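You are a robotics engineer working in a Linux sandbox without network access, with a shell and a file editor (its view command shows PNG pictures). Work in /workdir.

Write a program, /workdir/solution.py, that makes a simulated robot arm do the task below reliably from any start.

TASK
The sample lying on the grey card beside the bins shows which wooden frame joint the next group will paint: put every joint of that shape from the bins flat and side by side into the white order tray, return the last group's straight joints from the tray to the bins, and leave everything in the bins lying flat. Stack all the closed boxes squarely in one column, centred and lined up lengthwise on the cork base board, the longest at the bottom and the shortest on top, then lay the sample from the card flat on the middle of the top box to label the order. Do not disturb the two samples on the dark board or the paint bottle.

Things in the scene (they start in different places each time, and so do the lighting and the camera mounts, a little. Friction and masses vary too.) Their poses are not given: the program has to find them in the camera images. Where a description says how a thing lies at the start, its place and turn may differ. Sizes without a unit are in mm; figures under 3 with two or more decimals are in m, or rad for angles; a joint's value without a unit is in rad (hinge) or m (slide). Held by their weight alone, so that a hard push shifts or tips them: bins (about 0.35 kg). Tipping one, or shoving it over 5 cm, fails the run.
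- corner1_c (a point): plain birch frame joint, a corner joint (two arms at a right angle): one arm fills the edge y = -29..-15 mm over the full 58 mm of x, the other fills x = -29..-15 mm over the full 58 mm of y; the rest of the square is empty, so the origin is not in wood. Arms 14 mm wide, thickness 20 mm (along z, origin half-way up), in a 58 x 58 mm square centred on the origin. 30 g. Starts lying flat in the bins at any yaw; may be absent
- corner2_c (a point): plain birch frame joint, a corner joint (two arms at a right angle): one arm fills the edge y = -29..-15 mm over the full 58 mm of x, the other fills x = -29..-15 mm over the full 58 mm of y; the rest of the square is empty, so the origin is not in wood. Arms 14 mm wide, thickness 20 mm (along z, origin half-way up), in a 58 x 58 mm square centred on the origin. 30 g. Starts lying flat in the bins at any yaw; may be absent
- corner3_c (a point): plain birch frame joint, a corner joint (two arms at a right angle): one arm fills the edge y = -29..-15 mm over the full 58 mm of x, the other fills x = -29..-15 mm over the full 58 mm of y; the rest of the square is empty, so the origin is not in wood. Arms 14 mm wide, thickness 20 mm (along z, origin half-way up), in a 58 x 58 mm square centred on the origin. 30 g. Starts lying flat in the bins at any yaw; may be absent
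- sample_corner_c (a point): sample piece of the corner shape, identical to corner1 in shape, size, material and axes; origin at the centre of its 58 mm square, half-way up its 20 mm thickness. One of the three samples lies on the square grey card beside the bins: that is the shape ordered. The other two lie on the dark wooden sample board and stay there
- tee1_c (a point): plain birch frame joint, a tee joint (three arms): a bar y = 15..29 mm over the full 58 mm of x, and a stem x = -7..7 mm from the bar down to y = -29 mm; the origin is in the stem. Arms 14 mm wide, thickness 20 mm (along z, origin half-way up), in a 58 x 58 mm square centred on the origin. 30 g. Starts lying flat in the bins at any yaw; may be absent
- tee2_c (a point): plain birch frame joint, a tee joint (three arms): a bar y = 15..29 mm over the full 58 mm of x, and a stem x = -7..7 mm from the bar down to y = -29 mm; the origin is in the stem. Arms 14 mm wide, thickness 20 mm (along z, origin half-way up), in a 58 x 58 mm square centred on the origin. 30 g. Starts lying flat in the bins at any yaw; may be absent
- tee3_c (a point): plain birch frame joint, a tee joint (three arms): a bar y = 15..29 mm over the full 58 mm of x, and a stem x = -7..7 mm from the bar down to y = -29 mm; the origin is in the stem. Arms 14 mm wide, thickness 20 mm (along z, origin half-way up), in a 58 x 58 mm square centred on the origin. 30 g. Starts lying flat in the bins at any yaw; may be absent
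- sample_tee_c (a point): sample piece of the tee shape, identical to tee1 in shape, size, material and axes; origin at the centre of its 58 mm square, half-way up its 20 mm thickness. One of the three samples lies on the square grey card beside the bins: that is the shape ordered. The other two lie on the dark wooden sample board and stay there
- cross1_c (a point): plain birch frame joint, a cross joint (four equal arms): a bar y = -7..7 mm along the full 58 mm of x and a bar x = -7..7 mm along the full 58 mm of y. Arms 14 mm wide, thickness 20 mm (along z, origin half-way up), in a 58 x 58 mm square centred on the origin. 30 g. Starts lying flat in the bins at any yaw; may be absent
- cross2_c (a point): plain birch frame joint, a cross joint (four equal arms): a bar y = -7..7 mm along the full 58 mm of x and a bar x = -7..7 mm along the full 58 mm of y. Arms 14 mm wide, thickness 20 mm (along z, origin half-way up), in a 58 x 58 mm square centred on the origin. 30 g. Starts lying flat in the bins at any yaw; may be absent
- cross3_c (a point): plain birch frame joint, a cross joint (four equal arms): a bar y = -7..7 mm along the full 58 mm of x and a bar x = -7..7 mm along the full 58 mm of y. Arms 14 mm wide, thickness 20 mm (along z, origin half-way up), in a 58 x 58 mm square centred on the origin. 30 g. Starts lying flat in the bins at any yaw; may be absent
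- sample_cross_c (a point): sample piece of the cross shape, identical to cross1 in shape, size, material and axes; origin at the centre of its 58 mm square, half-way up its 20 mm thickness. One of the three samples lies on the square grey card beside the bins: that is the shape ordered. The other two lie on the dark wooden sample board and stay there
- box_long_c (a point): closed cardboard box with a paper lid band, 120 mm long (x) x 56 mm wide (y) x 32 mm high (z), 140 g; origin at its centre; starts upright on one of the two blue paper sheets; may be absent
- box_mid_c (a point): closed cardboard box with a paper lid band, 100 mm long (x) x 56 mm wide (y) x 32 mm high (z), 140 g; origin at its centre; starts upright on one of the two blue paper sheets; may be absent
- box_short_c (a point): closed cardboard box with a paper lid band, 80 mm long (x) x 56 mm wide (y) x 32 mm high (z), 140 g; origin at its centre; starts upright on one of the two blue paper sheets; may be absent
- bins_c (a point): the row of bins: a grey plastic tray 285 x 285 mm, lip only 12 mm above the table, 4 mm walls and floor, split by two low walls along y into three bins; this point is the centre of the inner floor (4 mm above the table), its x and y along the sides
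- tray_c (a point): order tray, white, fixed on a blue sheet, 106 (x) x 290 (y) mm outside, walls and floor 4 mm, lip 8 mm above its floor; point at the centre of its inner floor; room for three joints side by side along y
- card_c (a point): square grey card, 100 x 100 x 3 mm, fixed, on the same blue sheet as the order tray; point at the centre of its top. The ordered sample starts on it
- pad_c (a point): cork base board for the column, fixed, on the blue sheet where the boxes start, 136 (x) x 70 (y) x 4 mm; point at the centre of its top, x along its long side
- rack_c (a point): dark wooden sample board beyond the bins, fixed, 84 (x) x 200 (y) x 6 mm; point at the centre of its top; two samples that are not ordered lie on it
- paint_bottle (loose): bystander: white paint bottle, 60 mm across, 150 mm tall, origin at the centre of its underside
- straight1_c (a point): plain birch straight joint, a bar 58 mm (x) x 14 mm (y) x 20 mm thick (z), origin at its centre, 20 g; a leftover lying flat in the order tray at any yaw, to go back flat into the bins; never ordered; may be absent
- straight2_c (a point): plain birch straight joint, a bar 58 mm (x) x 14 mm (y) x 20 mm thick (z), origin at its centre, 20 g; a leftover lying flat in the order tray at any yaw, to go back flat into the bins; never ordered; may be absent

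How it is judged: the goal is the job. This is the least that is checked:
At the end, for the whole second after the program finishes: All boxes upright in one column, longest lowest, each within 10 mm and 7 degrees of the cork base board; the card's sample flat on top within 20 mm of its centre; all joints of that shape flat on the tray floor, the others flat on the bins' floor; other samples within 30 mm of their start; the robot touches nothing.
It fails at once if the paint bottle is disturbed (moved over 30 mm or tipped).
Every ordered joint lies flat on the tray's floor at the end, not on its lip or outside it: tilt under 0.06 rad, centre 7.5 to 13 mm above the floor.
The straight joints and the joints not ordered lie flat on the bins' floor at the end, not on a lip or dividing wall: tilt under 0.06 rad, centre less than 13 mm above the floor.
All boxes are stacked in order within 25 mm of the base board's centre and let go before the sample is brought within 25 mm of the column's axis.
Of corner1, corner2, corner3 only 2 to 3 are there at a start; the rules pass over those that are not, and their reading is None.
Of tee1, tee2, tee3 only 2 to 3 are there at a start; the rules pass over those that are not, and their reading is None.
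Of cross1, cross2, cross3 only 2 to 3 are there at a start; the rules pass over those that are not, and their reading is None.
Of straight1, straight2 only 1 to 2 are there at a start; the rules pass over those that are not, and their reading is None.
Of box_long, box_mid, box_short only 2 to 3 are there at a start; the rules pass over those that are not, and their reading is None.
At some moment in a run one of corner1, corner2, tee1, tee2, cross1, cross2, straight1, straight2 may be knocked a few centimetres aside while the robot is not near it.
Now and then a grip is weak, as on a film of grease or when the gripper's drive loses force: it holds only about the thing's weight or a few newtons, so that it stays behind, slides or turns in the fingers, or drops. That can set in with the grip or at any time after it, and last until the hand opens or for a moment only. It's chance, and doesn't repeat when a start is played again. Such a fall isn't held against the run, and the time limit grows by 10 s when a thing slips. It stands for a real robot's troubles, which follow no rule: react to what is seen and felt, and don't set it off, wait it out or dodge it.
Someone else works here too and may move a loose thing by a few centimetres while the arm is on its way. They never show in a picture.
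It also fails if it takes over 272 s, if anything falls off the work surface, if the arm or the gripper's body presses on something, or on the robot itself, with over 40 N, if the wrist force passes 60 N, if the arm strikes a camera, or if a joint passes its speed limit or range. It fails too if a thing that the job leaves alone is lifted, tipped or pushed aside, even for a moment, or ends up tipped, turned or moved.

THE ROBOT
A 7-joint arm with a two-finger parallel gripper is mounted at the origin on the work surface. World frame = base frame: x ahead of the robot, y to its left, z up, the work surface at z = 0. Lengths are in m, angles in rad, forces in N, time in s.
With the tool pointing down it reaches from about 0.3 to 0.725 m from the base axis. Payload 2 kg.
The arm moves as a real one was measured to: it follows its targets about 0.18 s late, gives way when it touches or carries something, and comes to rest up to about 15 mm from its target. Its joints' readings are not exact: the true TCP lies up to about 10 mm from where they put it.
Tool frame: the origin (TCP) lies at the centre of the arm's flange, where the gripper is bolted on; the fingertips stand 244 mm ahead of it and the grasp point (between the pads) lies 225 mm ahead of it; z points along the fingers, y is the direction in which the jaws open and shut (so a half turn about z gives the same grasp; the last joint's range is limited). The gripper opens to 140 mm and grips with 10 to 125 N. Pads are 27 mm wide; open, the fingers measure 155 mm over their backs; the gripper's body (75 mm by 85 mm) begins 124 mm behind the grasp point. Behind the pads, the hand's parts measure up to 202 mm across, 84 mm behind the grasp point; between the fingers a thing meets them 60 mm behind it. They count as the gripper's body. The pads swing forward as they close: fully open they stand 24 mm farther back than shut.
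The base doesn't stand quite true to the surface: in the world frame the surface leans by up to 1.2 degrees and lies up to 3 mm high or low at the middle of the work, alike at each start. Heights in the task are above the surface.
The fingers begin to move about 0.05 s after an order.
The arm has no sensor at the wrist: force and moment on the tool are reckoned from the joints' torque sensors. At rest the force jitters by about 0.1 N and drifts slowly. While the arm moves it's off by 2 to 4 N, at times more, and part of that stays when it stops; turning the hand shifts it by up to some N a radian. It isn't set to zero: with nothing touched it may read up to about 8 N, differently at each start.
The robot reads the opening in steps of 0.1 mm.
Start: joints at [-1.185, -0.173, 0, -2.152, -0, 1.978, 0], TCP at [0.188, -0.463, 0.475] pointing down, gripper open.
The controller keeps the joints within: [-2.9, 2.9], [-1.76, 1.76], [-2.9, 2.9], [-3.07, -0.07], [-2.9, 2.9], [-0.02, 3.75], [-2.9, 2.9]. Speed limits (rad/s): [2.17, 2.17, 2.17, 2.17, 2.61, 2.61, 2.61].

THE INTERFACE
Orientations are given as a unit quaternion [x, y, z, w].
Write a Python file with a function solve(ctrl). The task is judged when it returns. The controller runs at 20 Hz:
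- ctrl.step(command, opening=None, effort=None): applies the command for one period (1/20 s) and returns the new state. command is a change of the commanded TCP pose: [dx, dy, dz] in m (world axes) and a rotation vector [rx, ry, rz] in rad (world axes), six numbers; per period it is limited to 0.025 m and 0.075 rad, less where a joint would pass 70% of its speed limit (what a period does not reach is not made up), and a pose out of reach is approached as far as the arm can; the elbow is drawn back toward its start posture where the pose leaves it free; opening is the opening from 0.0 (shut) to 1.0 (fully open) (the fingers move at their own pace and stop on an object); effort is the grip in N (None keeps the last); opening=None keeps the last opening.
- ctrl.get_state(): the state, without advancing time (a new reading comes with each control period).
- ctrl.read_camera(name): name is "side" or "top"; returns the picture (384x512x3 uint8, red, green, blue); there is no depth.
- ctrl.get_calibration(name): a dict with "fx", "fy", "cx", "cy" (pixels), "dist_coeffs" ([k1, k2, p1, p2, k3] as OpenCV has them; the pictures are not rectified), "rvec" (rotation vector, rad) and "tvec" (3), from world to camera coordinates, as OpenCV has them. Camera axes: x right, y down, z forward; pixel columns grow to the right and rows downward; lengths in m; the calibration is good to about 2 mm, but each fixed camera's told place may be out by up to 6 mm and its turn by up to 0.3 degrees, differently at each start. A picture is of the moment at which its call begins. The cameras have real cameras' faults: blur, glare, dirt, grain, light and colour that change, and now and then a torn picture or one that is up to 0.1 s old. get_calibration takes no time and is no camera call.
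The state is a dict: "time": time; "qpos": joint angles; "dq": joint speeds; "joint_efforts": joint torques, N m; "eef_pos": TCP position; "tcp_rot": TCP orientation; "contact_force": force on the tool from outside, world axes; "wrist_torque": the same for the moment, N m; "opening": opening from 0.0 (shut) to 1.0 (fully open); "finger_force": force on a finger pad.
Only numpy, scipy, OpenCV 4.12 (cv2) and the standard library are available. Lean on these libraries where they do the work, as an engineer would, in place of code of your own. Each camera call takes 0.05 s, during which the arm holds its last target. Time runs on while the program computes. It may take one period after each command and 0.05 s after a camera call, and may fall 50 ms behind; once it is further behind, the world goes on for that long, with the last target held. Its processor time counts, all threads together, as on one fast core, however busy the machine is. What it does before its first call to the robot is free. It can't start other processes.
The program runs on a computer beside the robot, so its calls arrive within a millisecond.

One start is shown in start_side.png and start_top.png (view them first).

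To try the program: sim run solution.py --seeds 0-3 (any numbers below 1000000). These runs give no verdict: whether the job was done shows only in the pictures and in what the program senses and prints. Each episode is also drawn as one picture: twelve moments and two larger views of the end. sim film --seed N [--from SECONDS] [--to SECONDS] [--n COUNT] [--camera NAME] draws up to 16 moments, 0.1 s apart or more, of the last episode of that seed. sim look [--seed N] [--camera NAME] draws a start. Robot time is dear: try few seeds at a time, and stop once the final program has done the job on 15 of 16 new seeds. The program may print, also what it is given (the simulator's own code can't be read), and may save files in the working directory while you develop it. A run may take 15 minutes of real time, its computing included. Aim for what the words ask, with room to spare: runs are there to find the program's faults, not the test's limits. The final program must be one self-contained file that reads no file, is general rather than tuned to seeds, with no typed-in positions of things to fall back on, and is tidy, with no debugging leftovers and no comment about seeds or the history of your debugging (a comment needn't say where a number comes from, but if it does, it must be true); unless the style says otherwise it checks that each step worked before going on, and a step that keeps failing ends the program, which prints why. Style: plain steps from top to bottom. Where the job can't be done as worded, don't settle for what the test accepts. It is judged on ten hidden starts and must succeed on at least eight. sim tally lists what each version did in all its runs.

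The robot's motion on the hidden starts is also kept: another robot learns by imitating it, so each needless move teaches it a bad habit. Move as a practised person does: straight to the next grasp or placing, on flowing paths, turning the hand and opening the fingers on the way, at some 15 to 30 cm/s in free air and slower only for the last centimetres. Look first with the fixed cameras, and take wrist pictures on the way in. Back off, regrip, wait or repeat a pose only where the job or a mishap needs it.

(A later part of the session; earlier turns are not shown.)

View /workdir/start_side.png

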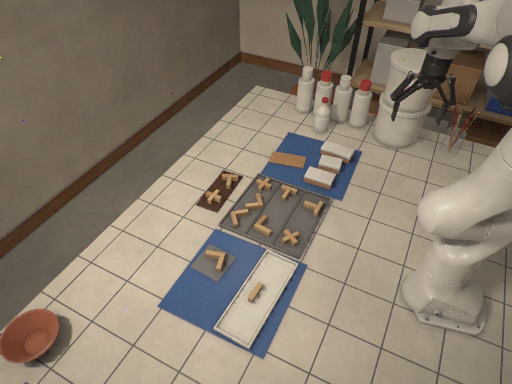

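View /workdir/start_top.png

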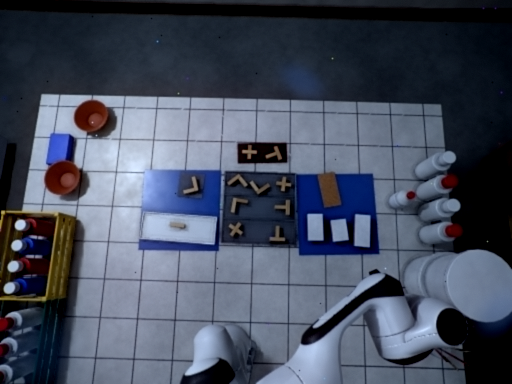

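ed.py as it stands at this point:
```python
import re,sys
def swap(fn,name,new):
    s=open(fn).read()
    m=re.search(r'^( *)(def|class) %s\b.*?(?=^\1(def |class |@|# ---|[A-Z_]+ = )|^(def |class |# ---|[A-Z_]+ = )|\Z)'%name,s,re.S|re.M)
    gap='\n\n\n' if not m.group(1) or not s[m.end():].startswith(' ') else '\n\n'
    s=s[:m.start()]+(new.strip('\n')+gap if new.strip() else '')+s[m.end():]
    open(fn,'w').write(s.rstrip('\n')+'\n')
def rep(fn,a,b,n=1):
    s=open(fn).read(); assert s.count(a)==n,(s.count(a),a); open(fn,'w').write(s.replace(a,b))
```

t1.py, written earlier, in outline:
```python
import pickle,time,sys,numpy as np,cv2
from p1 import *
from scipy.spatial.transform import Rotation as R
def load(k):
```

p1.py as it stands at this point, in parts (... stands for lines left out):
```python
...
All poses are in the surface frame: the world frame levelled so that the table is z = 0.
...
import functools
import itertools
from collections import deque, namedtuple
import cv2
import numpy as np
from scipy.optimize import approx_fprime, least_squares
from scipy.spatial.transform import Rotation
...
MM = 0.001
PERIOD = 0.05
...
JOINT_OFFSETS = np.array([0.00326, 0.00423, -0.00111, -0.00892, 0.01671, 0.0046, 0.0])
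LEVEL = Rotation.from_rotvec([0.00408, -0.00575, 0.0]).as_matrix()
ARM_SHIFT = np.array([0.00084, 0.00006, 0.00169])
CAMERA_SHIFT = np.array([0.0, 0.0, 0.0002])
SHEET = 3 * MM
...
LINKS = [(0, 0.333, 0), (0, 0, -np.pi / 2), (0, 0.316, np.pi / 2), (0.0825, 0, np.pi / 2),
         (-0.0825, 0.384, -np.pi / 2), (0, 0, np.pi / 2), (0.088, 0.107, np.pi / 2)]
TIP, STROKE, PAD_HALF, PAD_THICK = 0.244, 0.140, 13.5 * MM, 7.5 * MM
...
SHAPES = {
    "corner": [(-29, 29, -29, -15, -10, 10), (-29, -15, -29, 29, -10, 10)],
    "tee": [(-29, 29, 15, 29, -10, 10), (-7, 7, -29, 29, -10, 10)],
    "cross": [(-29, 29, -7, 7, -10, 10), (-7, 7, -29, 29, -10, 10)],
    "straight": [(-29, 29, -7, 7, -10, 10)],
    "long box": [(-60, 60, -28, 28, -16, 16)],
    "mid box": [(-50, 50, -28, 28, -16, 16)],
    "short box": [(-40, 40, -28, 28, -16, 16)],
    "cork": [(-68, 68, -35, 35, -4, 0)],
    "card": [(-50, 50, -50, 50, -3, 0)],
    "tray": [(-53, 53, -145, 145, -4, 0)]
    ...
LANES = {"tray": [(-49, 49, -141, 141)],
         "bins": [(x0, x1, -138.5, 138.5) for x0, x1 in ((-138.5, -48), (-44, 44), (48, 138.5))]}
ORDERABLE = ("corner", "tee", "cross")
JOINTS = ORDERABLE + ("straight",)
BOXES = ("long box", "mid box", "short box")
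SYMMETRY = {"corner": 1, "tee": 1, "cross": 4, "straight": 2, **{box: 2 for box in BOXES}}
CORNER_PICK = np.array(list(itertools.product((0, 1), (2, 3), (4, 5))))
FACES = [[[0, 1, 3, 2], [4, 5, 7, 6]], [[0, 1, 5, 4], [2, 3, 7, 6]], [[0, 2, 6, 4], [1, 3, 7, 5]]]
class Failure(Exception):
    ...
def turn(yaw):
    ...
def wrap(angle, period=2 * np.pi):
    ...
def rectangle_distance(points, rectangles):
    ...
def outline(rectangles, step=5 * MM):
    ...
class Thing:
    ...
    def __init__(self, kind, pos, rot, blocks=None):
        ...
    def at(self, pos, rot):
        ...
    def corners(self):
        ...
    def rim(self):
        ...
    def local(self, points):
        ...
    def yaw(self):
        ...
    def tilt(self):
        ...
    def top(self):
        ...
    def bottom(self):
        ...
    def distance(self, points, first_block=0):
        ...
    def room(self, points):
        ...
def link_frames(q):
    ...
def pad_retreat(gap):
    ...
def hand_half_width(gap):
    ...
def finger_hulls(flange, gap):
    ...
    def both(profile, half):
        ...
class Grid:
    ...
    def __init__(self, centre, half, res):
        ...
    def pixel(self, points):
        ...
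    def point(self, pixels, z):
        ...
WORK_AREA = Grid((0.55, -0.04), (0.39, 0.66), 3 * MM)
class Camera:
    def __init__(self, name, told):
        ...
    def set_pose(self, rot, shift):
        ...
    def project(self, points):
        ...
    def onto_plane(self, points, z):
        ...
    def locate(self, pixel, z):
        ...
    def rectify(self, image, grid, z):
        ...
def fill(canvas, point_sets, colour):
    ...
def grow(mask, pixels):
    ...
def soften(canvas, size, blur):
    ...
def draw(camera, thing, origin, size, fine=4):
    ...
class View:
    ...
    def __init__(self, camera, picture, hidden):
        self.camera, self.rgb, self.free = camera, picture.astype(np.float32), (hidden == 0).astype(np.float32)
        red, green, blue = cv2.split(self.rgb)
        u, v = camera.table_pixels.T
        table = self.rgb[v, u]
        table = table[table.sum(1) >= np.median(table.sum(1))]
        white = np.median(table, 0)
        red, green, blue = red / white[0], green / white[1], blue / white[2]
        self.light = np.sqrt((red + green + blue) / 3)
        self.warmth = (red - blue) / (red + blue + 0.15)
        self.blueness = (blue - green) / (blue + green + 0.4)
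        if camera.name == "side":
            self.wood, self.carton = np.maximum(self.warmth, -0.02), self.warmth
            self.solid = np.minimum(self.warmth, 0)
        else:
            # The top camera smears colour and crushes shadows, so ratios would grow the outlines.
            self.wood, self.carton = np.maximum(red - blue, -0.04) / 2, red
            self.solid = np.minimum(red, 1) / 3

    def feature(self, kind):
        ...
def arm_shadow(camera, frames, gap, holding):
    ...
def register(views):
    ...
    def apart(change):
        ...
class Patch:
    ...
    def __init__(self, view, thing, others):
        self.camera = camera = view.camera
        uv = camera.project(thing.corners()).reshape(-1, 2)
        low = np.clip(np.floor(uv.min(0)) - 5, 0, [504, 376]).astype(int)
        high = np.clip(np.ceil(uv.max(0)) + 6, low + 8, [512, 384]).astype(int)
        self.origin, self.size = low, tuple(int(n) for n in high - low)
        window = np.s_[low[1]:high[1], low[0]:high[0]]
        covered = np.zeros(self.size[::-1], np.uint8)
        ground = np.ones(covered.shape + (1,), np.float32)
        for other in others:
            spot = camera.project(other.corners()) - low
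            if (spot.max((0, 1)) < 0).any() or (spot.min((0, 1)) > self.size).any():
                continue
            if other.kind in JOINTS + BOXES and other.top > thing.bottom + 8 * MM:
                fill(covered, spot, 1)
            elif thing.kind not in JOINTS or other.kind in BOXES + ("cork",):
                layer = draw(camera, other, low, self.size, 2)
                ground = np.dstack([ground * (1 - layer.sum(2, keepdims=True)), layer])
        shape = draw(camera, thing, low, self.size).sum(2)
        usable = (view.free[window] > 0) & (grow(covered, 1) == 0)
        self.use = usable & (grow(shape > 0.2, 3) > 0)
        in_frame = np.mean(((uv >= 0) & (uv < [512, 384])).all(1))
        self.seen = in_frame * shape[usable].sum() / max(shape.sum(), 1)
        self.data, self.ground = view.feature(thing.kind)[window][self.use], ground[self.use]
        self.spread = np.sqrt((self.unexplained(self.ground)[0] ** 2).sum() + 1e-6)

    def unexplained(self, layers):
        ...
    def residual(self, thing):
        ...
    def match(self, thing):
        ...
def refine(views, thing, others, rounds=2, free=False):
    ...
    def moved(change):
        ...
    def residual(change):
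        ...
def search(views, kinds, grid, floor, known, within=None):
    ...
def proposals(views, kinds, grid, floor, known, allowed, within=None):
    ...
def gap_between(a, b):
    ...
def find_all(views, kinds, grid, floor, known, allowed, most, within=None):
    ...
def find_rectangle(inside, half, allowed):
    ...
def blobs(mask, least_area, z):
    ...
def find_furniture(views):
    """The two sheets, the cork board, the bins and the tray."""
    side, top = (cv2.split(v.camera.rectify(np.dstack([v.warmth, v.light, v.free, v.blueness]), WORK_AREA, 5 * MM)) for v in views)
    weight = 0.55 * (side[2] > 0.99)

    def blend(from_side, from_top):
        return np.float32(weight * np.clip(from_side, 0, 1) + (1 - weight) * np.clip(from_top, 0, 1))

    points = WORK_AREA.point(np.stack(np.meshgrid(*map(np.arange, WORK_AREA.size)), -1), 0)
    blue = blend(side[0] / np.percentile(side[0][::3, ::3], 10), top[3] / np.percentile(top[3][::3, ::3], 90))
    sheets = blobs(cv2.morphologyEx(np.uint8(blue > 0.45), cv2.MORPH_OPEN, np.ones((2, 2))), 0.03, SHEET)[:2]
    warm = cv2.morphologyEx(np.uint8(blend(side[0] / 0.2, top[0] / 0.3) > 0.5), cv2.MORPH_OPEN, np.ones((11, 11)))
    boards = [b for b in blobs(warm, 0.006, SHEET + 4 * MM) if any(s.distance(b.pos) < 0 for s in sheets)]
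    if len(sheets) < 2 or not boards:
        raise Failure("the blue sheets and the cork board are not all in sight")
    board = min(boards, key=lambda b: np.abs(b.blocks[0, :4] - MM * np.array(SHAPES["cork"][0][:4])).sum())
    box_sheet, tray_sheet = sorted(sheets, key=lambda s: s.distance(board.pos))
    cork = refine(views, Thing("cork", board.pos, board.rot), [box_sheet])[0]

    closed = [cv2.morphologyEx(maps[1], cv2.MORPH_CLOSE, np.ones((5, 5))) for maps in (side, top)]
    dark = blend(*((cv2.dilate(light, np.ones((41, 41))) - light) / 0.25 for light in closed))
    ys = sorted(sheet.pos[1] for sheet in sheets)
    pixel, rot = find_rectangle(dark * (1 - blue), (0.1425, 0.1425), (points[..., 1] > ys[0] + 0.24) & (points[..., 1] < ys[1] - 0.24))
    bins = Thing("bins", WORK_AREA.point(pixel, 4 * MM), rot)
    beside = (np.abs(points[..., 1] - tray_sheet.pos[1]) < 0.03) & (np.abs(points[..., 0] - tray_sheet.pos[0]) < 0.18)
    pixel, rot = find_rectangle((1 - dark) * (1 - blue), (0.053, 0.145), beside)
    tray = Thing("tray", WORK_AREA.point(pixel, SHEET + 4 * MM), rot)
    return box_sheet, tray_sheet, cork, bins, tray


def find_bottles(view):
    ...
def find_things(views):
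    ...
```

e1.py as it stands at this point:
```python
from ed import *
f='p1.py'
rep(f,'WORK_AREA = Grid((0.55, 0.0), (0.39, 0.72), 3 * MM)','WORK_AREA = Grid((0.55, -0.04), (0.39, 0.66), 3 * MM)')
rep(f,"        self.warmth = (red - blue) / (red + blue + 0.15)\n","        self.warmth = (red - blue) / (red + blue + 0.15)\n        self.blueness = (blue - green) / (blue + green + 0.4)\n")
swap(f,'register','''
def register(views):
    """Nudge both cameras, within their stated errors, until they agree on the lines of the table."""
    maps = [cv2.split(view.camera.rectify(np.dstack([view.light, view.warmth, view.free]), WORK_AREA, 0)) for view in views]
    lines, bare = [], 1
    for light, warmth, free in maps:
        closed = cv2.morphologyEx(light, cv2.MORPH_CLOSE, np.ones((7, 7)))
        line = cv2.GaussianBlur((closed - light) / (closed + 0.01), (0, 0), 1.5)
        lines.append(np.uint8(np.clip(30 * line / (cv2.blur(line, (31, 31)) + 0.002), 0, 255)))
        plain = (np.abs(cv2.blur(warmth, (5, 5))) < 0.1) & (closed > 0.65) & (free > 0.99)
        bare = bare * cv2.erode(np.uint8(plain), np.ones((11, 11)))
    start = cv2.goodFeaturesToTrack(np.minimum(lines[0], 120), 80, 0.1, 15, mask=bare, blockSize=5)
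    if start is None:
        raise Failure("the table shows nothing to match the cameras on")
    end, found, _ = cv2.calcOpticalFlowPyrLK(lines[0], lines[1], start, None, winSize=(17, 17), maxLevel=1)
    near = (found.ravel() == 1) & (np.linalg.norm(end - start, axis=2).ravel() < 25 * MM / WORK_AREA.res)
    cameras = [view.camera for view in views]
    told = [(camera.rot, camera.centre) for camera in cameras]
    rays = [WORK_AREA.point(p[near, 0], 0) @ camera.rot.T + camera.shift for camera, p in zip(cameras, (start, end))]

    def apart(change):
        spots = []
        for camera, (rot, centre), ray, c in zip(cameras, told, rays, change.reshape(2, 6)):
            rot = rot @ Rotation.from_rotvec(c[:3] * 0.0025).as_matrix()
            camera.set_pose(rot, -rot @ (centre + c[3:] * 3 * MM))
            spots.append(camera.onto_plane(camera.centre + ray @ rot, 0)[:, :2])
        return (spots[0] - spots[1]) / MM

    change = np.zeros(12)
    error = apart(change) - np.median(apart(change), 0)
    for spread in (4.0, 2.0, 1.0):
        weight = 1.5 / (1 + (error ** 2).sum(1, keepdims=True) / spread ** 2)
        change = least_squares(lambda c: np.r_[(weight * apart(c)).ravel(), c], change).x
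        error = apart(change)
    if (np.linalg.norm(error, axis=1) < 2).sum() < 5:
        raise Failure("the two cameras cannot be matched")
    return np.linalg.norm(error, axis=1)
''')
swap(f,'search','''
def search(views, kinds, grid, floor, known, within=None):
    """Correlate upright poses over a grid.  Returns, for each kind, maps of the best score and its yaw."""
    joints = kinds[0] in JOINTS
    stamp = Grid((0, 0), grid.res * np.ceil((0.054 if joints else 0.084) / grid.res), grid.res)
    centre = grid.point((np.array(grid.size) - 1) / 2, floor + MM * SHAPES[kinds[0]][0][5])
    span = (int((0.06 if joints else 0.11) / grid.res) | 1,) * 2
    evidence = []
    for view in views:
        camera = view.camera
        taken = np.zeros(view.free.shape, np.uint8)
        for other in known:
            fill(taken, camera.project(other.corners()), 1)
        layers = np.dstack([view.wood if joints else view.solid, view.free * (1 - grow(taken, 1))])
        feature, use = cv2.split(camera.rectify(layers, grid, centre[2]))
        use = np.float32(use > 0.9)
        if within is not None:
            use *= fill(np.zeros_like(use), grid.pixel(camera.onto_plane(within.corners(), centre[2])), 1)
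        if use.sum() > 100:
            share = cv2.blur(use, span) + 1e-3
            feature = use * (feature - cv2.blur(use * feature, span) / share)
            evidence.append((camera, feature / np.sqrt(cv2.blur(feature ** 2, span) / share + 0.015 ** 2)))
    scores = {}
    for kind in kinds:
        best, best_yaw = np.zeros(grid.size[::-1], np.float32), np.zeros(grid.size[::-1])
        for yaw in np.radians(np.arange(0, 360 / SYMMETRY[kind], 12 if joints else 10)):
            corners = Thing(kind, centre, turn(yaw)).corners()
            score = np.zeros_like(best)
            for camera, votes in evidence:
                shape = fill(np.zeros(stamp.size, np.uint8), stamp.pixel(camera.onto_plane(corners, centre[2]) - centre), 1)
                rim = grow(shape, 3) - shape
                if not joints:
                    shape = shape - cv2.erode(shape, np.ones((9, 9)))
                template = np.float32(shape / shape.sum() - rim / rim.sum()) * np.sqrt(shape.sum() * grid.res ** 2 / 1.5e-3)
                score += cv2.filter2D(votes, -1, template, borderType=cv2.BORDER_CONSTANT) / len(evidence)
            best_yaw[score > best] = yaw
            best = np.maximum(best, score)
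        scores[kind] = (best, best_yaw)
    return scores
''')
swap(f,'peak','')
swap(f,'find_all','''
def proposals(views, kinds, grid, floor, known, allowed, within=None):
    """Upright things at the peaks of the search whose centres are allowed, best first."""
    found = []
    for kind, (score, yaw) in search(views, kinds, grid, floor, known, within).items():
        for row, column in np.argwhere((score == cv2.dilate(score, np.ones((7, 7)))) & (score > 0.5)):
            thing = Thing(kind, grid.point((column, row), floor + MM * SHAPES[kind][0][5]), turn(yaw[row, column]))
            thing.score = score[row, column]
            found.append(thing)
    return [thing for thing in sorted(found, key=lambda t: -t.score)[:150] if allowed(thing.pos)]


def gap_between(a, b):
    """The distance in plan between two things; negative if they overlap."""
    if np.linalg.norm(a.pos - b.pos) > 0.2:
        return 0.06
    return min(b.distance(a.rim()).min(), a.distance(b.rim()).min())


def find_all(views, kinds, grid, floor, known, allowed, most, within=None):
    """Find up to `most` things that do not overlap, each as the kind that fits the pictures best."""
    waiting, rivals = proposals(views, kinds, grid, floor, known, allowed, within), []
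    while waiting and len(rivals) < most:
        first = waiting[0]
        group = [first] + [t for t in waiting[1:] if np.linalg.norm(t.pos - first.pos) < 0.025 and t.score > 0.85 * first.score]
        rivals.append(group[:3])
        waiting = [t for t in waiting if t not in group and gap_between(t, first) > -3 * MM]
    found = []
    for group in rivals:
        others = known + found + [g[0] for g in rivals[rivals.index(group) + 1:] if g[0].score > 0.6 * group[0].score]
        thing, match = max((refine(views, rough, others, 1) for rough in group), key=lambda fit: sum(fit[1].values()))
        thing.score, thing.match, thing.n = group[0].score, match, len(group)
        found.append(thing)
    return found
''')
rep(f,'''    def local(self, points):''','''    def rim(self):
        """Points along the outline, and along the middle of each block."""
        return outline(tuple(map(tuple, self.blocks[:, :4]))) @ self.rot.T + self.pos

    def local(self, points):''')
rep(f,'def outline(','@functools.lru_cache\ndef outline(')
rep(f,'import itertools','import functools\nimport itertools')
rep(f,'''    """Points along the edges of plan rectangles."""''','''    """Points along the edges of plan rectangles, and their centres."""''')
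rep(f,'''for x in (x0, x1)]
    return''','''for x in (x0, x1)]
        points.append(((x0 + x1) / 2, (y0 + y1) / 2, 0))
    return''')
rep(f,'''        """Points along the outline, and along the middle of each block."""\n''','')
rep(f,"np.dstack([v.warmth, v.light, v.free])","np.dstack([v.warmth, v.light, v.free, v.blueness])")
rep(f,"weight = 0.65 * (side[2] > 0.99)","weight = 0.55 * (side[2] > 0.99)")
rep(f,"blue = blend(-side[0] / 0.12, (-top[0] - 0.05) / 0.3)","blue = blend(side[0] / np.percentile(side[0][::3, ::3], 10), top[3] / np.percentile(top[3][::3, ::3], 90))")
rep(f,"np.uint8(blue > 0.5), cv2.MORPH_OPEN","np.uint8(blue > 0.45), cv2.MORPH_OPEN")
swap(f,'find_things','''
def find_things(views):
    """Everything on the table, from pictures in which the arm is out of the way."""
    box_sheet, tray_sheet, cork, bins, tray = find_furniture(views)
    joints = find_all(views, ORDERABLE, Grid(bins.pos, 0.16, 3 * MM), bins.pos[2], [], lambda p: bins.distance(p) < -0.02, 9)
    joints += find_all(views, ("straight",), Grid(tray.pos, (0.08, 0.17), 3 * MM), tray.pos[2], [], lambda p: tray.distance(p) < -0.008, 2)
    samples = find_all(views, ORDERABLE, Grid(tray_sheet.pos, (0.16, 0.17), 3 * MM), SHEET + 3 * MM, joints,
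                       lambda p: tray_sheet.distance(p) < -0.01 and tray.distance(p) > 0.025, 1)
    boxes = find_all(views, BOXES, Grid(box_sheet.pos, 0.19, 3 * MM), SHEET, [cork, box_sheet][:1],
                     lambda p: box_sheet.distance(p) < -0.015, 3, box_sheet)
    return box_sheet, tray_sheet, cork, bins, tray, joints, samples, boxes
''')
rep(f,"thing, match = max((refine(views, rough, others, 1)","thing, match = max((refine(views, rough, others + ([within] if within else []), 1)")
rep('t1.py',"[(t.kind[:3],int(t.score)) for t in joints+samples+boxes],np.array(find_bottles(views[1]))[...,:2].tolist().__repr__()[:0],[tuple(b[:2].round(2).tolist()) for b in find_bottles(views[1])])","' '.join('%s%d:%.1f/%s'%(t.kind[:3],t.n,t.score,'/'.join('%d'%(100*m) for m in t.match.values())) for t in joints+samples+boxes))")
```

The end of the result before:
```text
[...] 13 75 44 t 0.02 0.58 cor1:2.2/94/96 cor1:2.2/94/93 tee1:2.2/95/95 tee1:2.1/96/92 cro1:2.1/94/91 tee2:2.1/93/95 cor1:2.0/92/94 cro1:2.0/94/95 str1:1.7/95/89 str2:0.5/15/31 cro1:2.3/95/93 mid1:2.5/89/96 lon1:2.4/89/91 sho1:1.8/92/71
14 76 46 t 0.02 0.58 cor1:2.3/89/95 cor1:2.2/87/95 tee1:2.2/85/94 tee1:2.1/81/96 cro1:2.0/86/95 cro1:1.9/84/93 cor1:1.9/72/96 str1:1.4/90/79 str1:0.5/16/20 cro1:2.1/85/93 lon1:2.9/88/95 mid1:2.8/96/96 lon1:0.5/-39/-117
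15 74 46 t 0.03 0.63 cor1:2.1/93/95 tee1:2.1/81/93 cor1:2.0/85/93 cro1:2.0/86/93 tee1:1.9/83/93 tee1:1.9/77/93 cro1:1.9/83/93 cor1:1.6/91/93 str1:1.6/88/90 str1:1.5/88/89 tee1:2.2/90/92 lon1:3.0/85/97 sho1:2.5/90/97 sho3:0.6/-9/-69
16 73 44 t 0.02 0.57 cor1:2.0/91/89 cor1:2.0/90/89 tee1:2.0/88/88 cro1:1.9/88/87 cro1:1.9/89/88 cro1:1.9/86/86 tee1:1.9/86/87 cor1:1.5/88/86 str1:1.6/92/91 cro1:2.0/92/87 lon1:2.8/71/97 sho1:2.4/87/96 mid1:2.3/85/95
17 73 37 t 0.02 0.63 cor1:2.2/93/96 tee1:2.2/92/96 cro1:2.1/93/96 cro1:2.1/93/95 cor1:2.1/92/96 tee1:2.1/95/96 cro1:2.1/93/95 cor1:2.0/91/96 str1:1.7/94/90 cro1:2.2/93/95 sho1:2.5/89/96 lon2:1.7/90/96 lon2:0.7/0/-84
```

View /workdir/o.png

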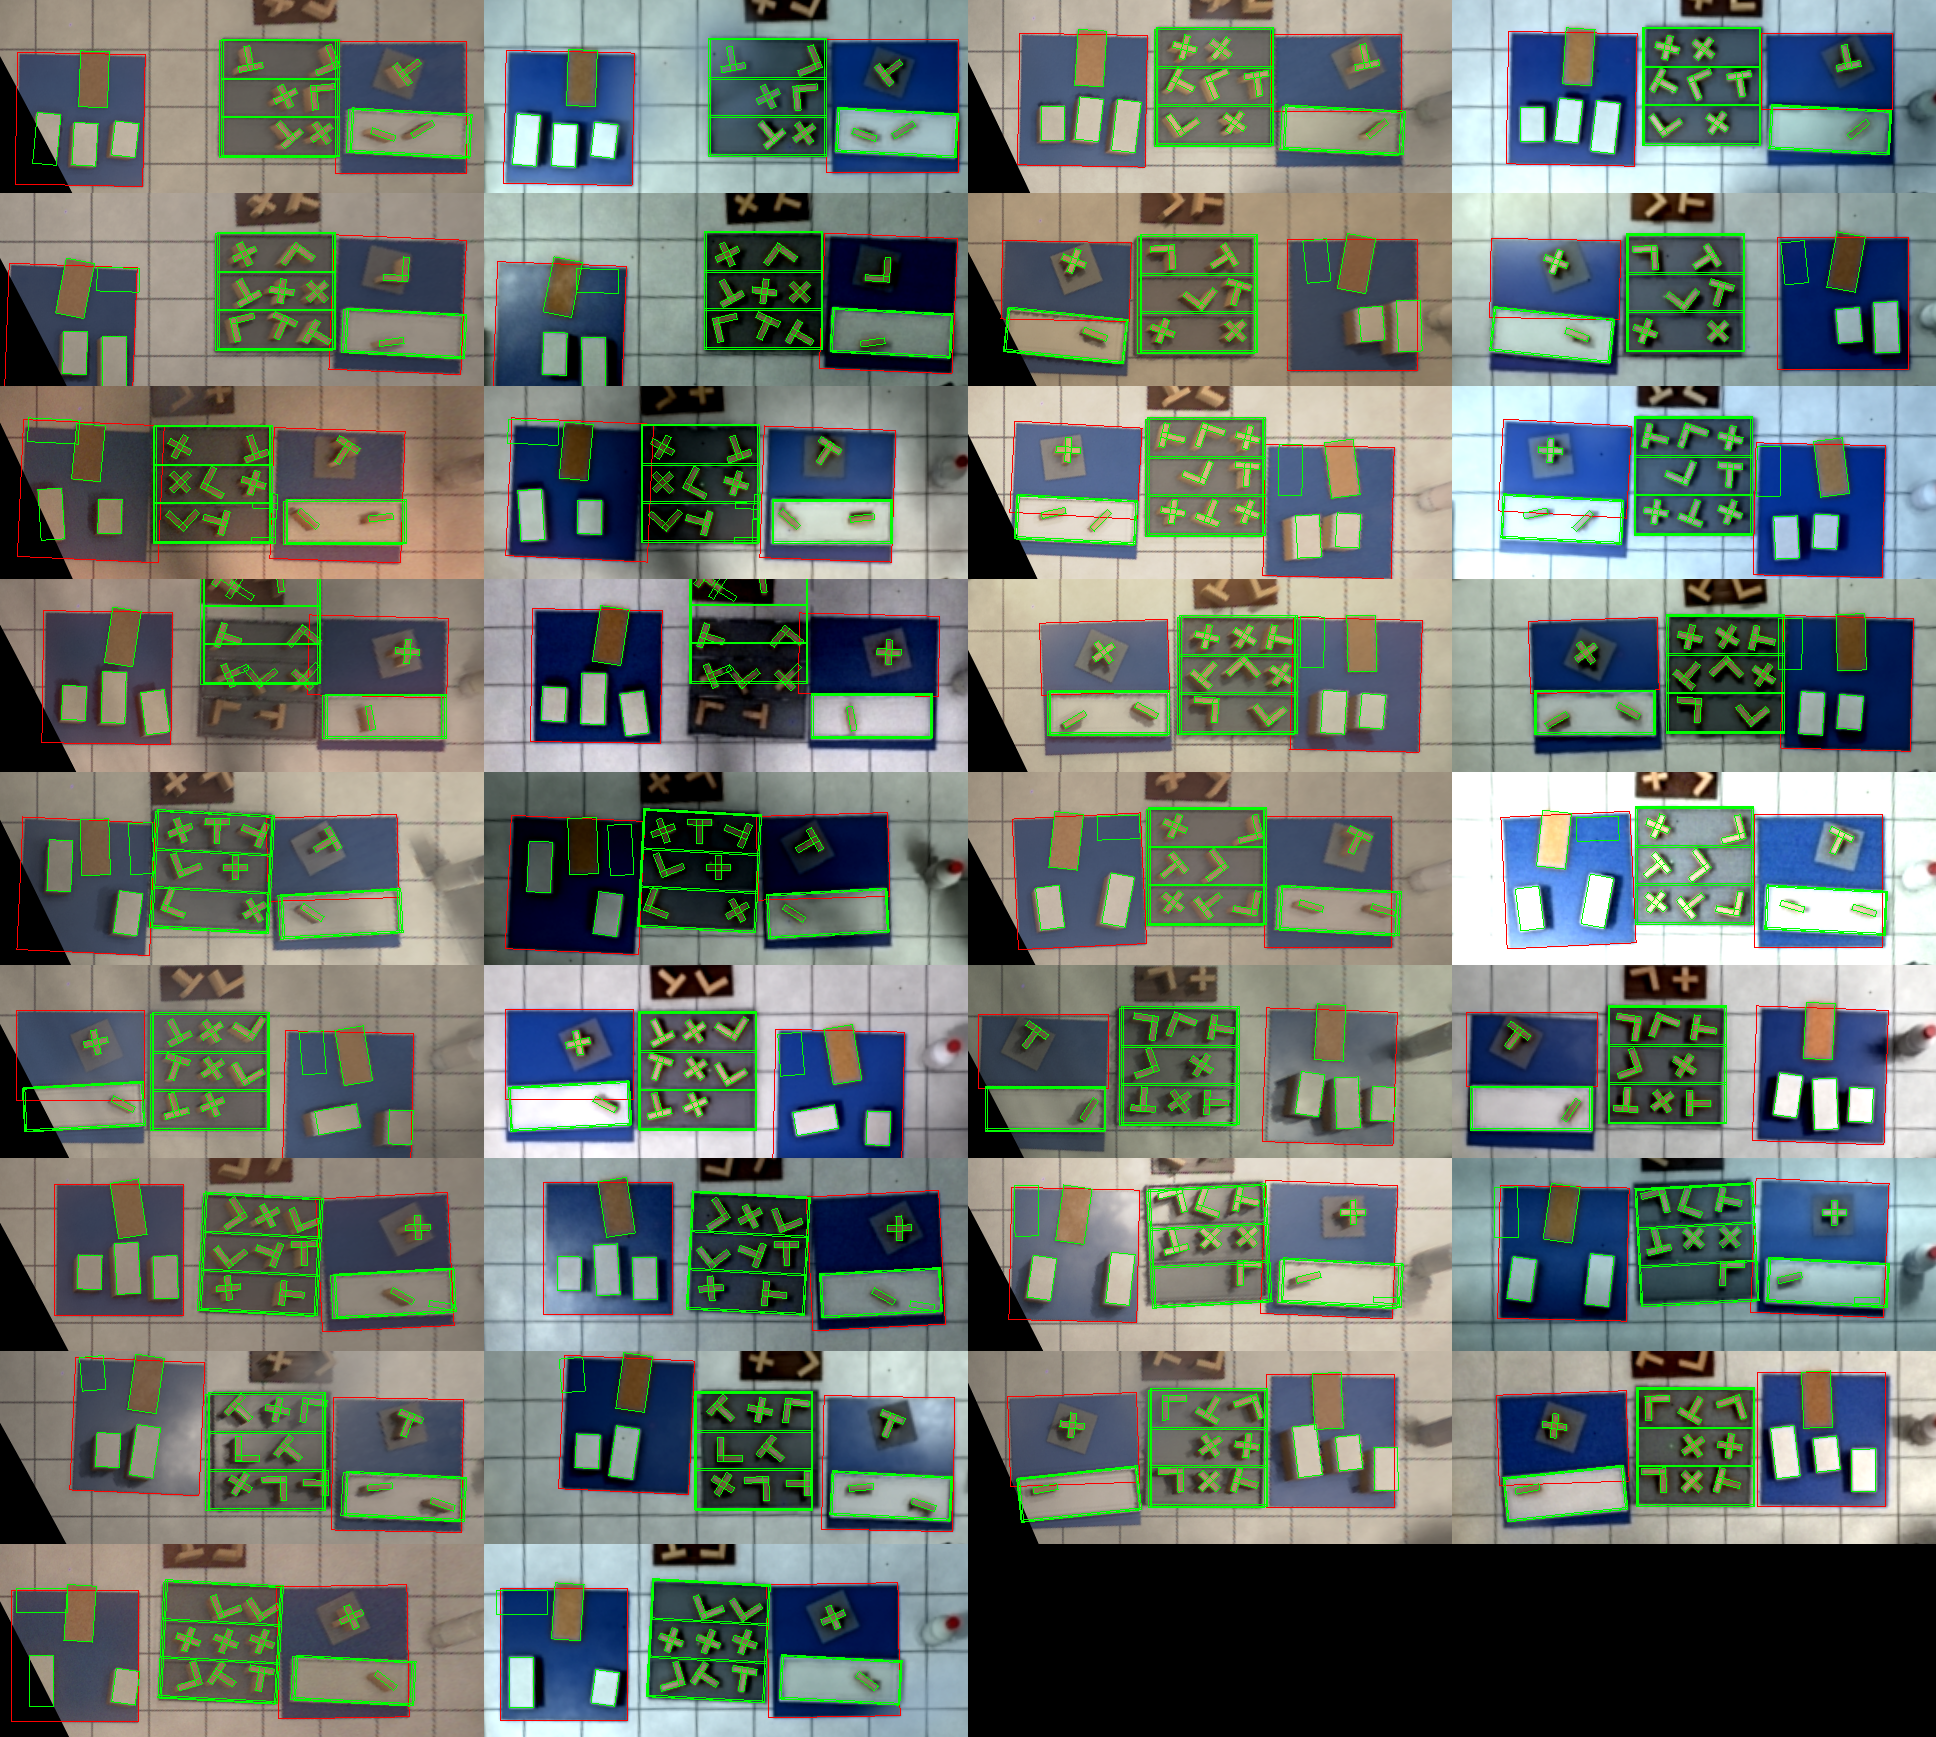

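```bash
cd /workdir; cat > e1.py <<'E'
from ed import *
f='p1.py'
rep(f,"cv2.dilate(light, np.ones((41, 41)))","cv2.dilate(light, np.ones((1, 111)))")
rep(f,"find_rectangle(dark * (1 - blue),","find_rectangle(dark * (1 - blue) * (1 - warm),")
rep(f,"self.wood, self.carton = np.maximum(self.warmth, -0.02), self.warmth","self.wood, self.carton = self.warmth, self.warmth")
rep(f,"np.maximum(red - blue, -0.04) / 2, red","(red - blue) / 2, red")
rep(f,"np.dstack([view.wood if joints else view.solid,","np.dstack([np.maximum(view.wood, -0.06) if joints else view.solid,")
rep(f,"""        self.spread =""","""        around = shape[self.use] < 0.1
        if thing.kind in JOINTS and around.any():
            # Blue paper at the edge of the patch is only more ground.
            self.data = np.maximum(self.data, np.median(self.data[around]) - 0.02)
        self.spread =""")
E
python3 e1.py; cat > t3.py <<'E'
from t1 import *
rows=[]
for k in (11,4,6,20,26,28):
    views,cal,ims=load(k)
    side, top = (cv2.split(v.camera.rectify(np.dstack([v.warmth, v.light, v.free, v.blueness]), WORK_AREA, 5 * MM)) for v in views)
    weight = 0.55 * (side[2] > 0.99)
    def blend(from_side, from_top):
        return np.float32(weight * np.clip(from_side, 0, 1) + (1 - weight) * np.clip(from_top, 0, 1))
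    blue = blend(side[0] / np.percentile(side[0][::3, ::3], 10), top[3] / np.percentile(top[3][::3, ::3], 90))
    warm=blend(side[0] / 0.2, top[0] / 0.3)
    closed = [cv2.morphologyEx(maps[1], cv2.MORPH_CLOSE, np.ones((5, 5))) for maps in (side, top)]
    dark = blend(*((cv2.dilate(light, np.ones((1, 111))) - light) / 0.25 for light in closed))
    rows.append(np.hstack([np.uint8(m*255).T[::-1,::-1] for m in(blue,blue>.45,warm,dark*(1-blue))]))
cv2.imwrite('o3.png',np.vstack(rows))
E
python3 t3.py
```

View /workdir/o3.png

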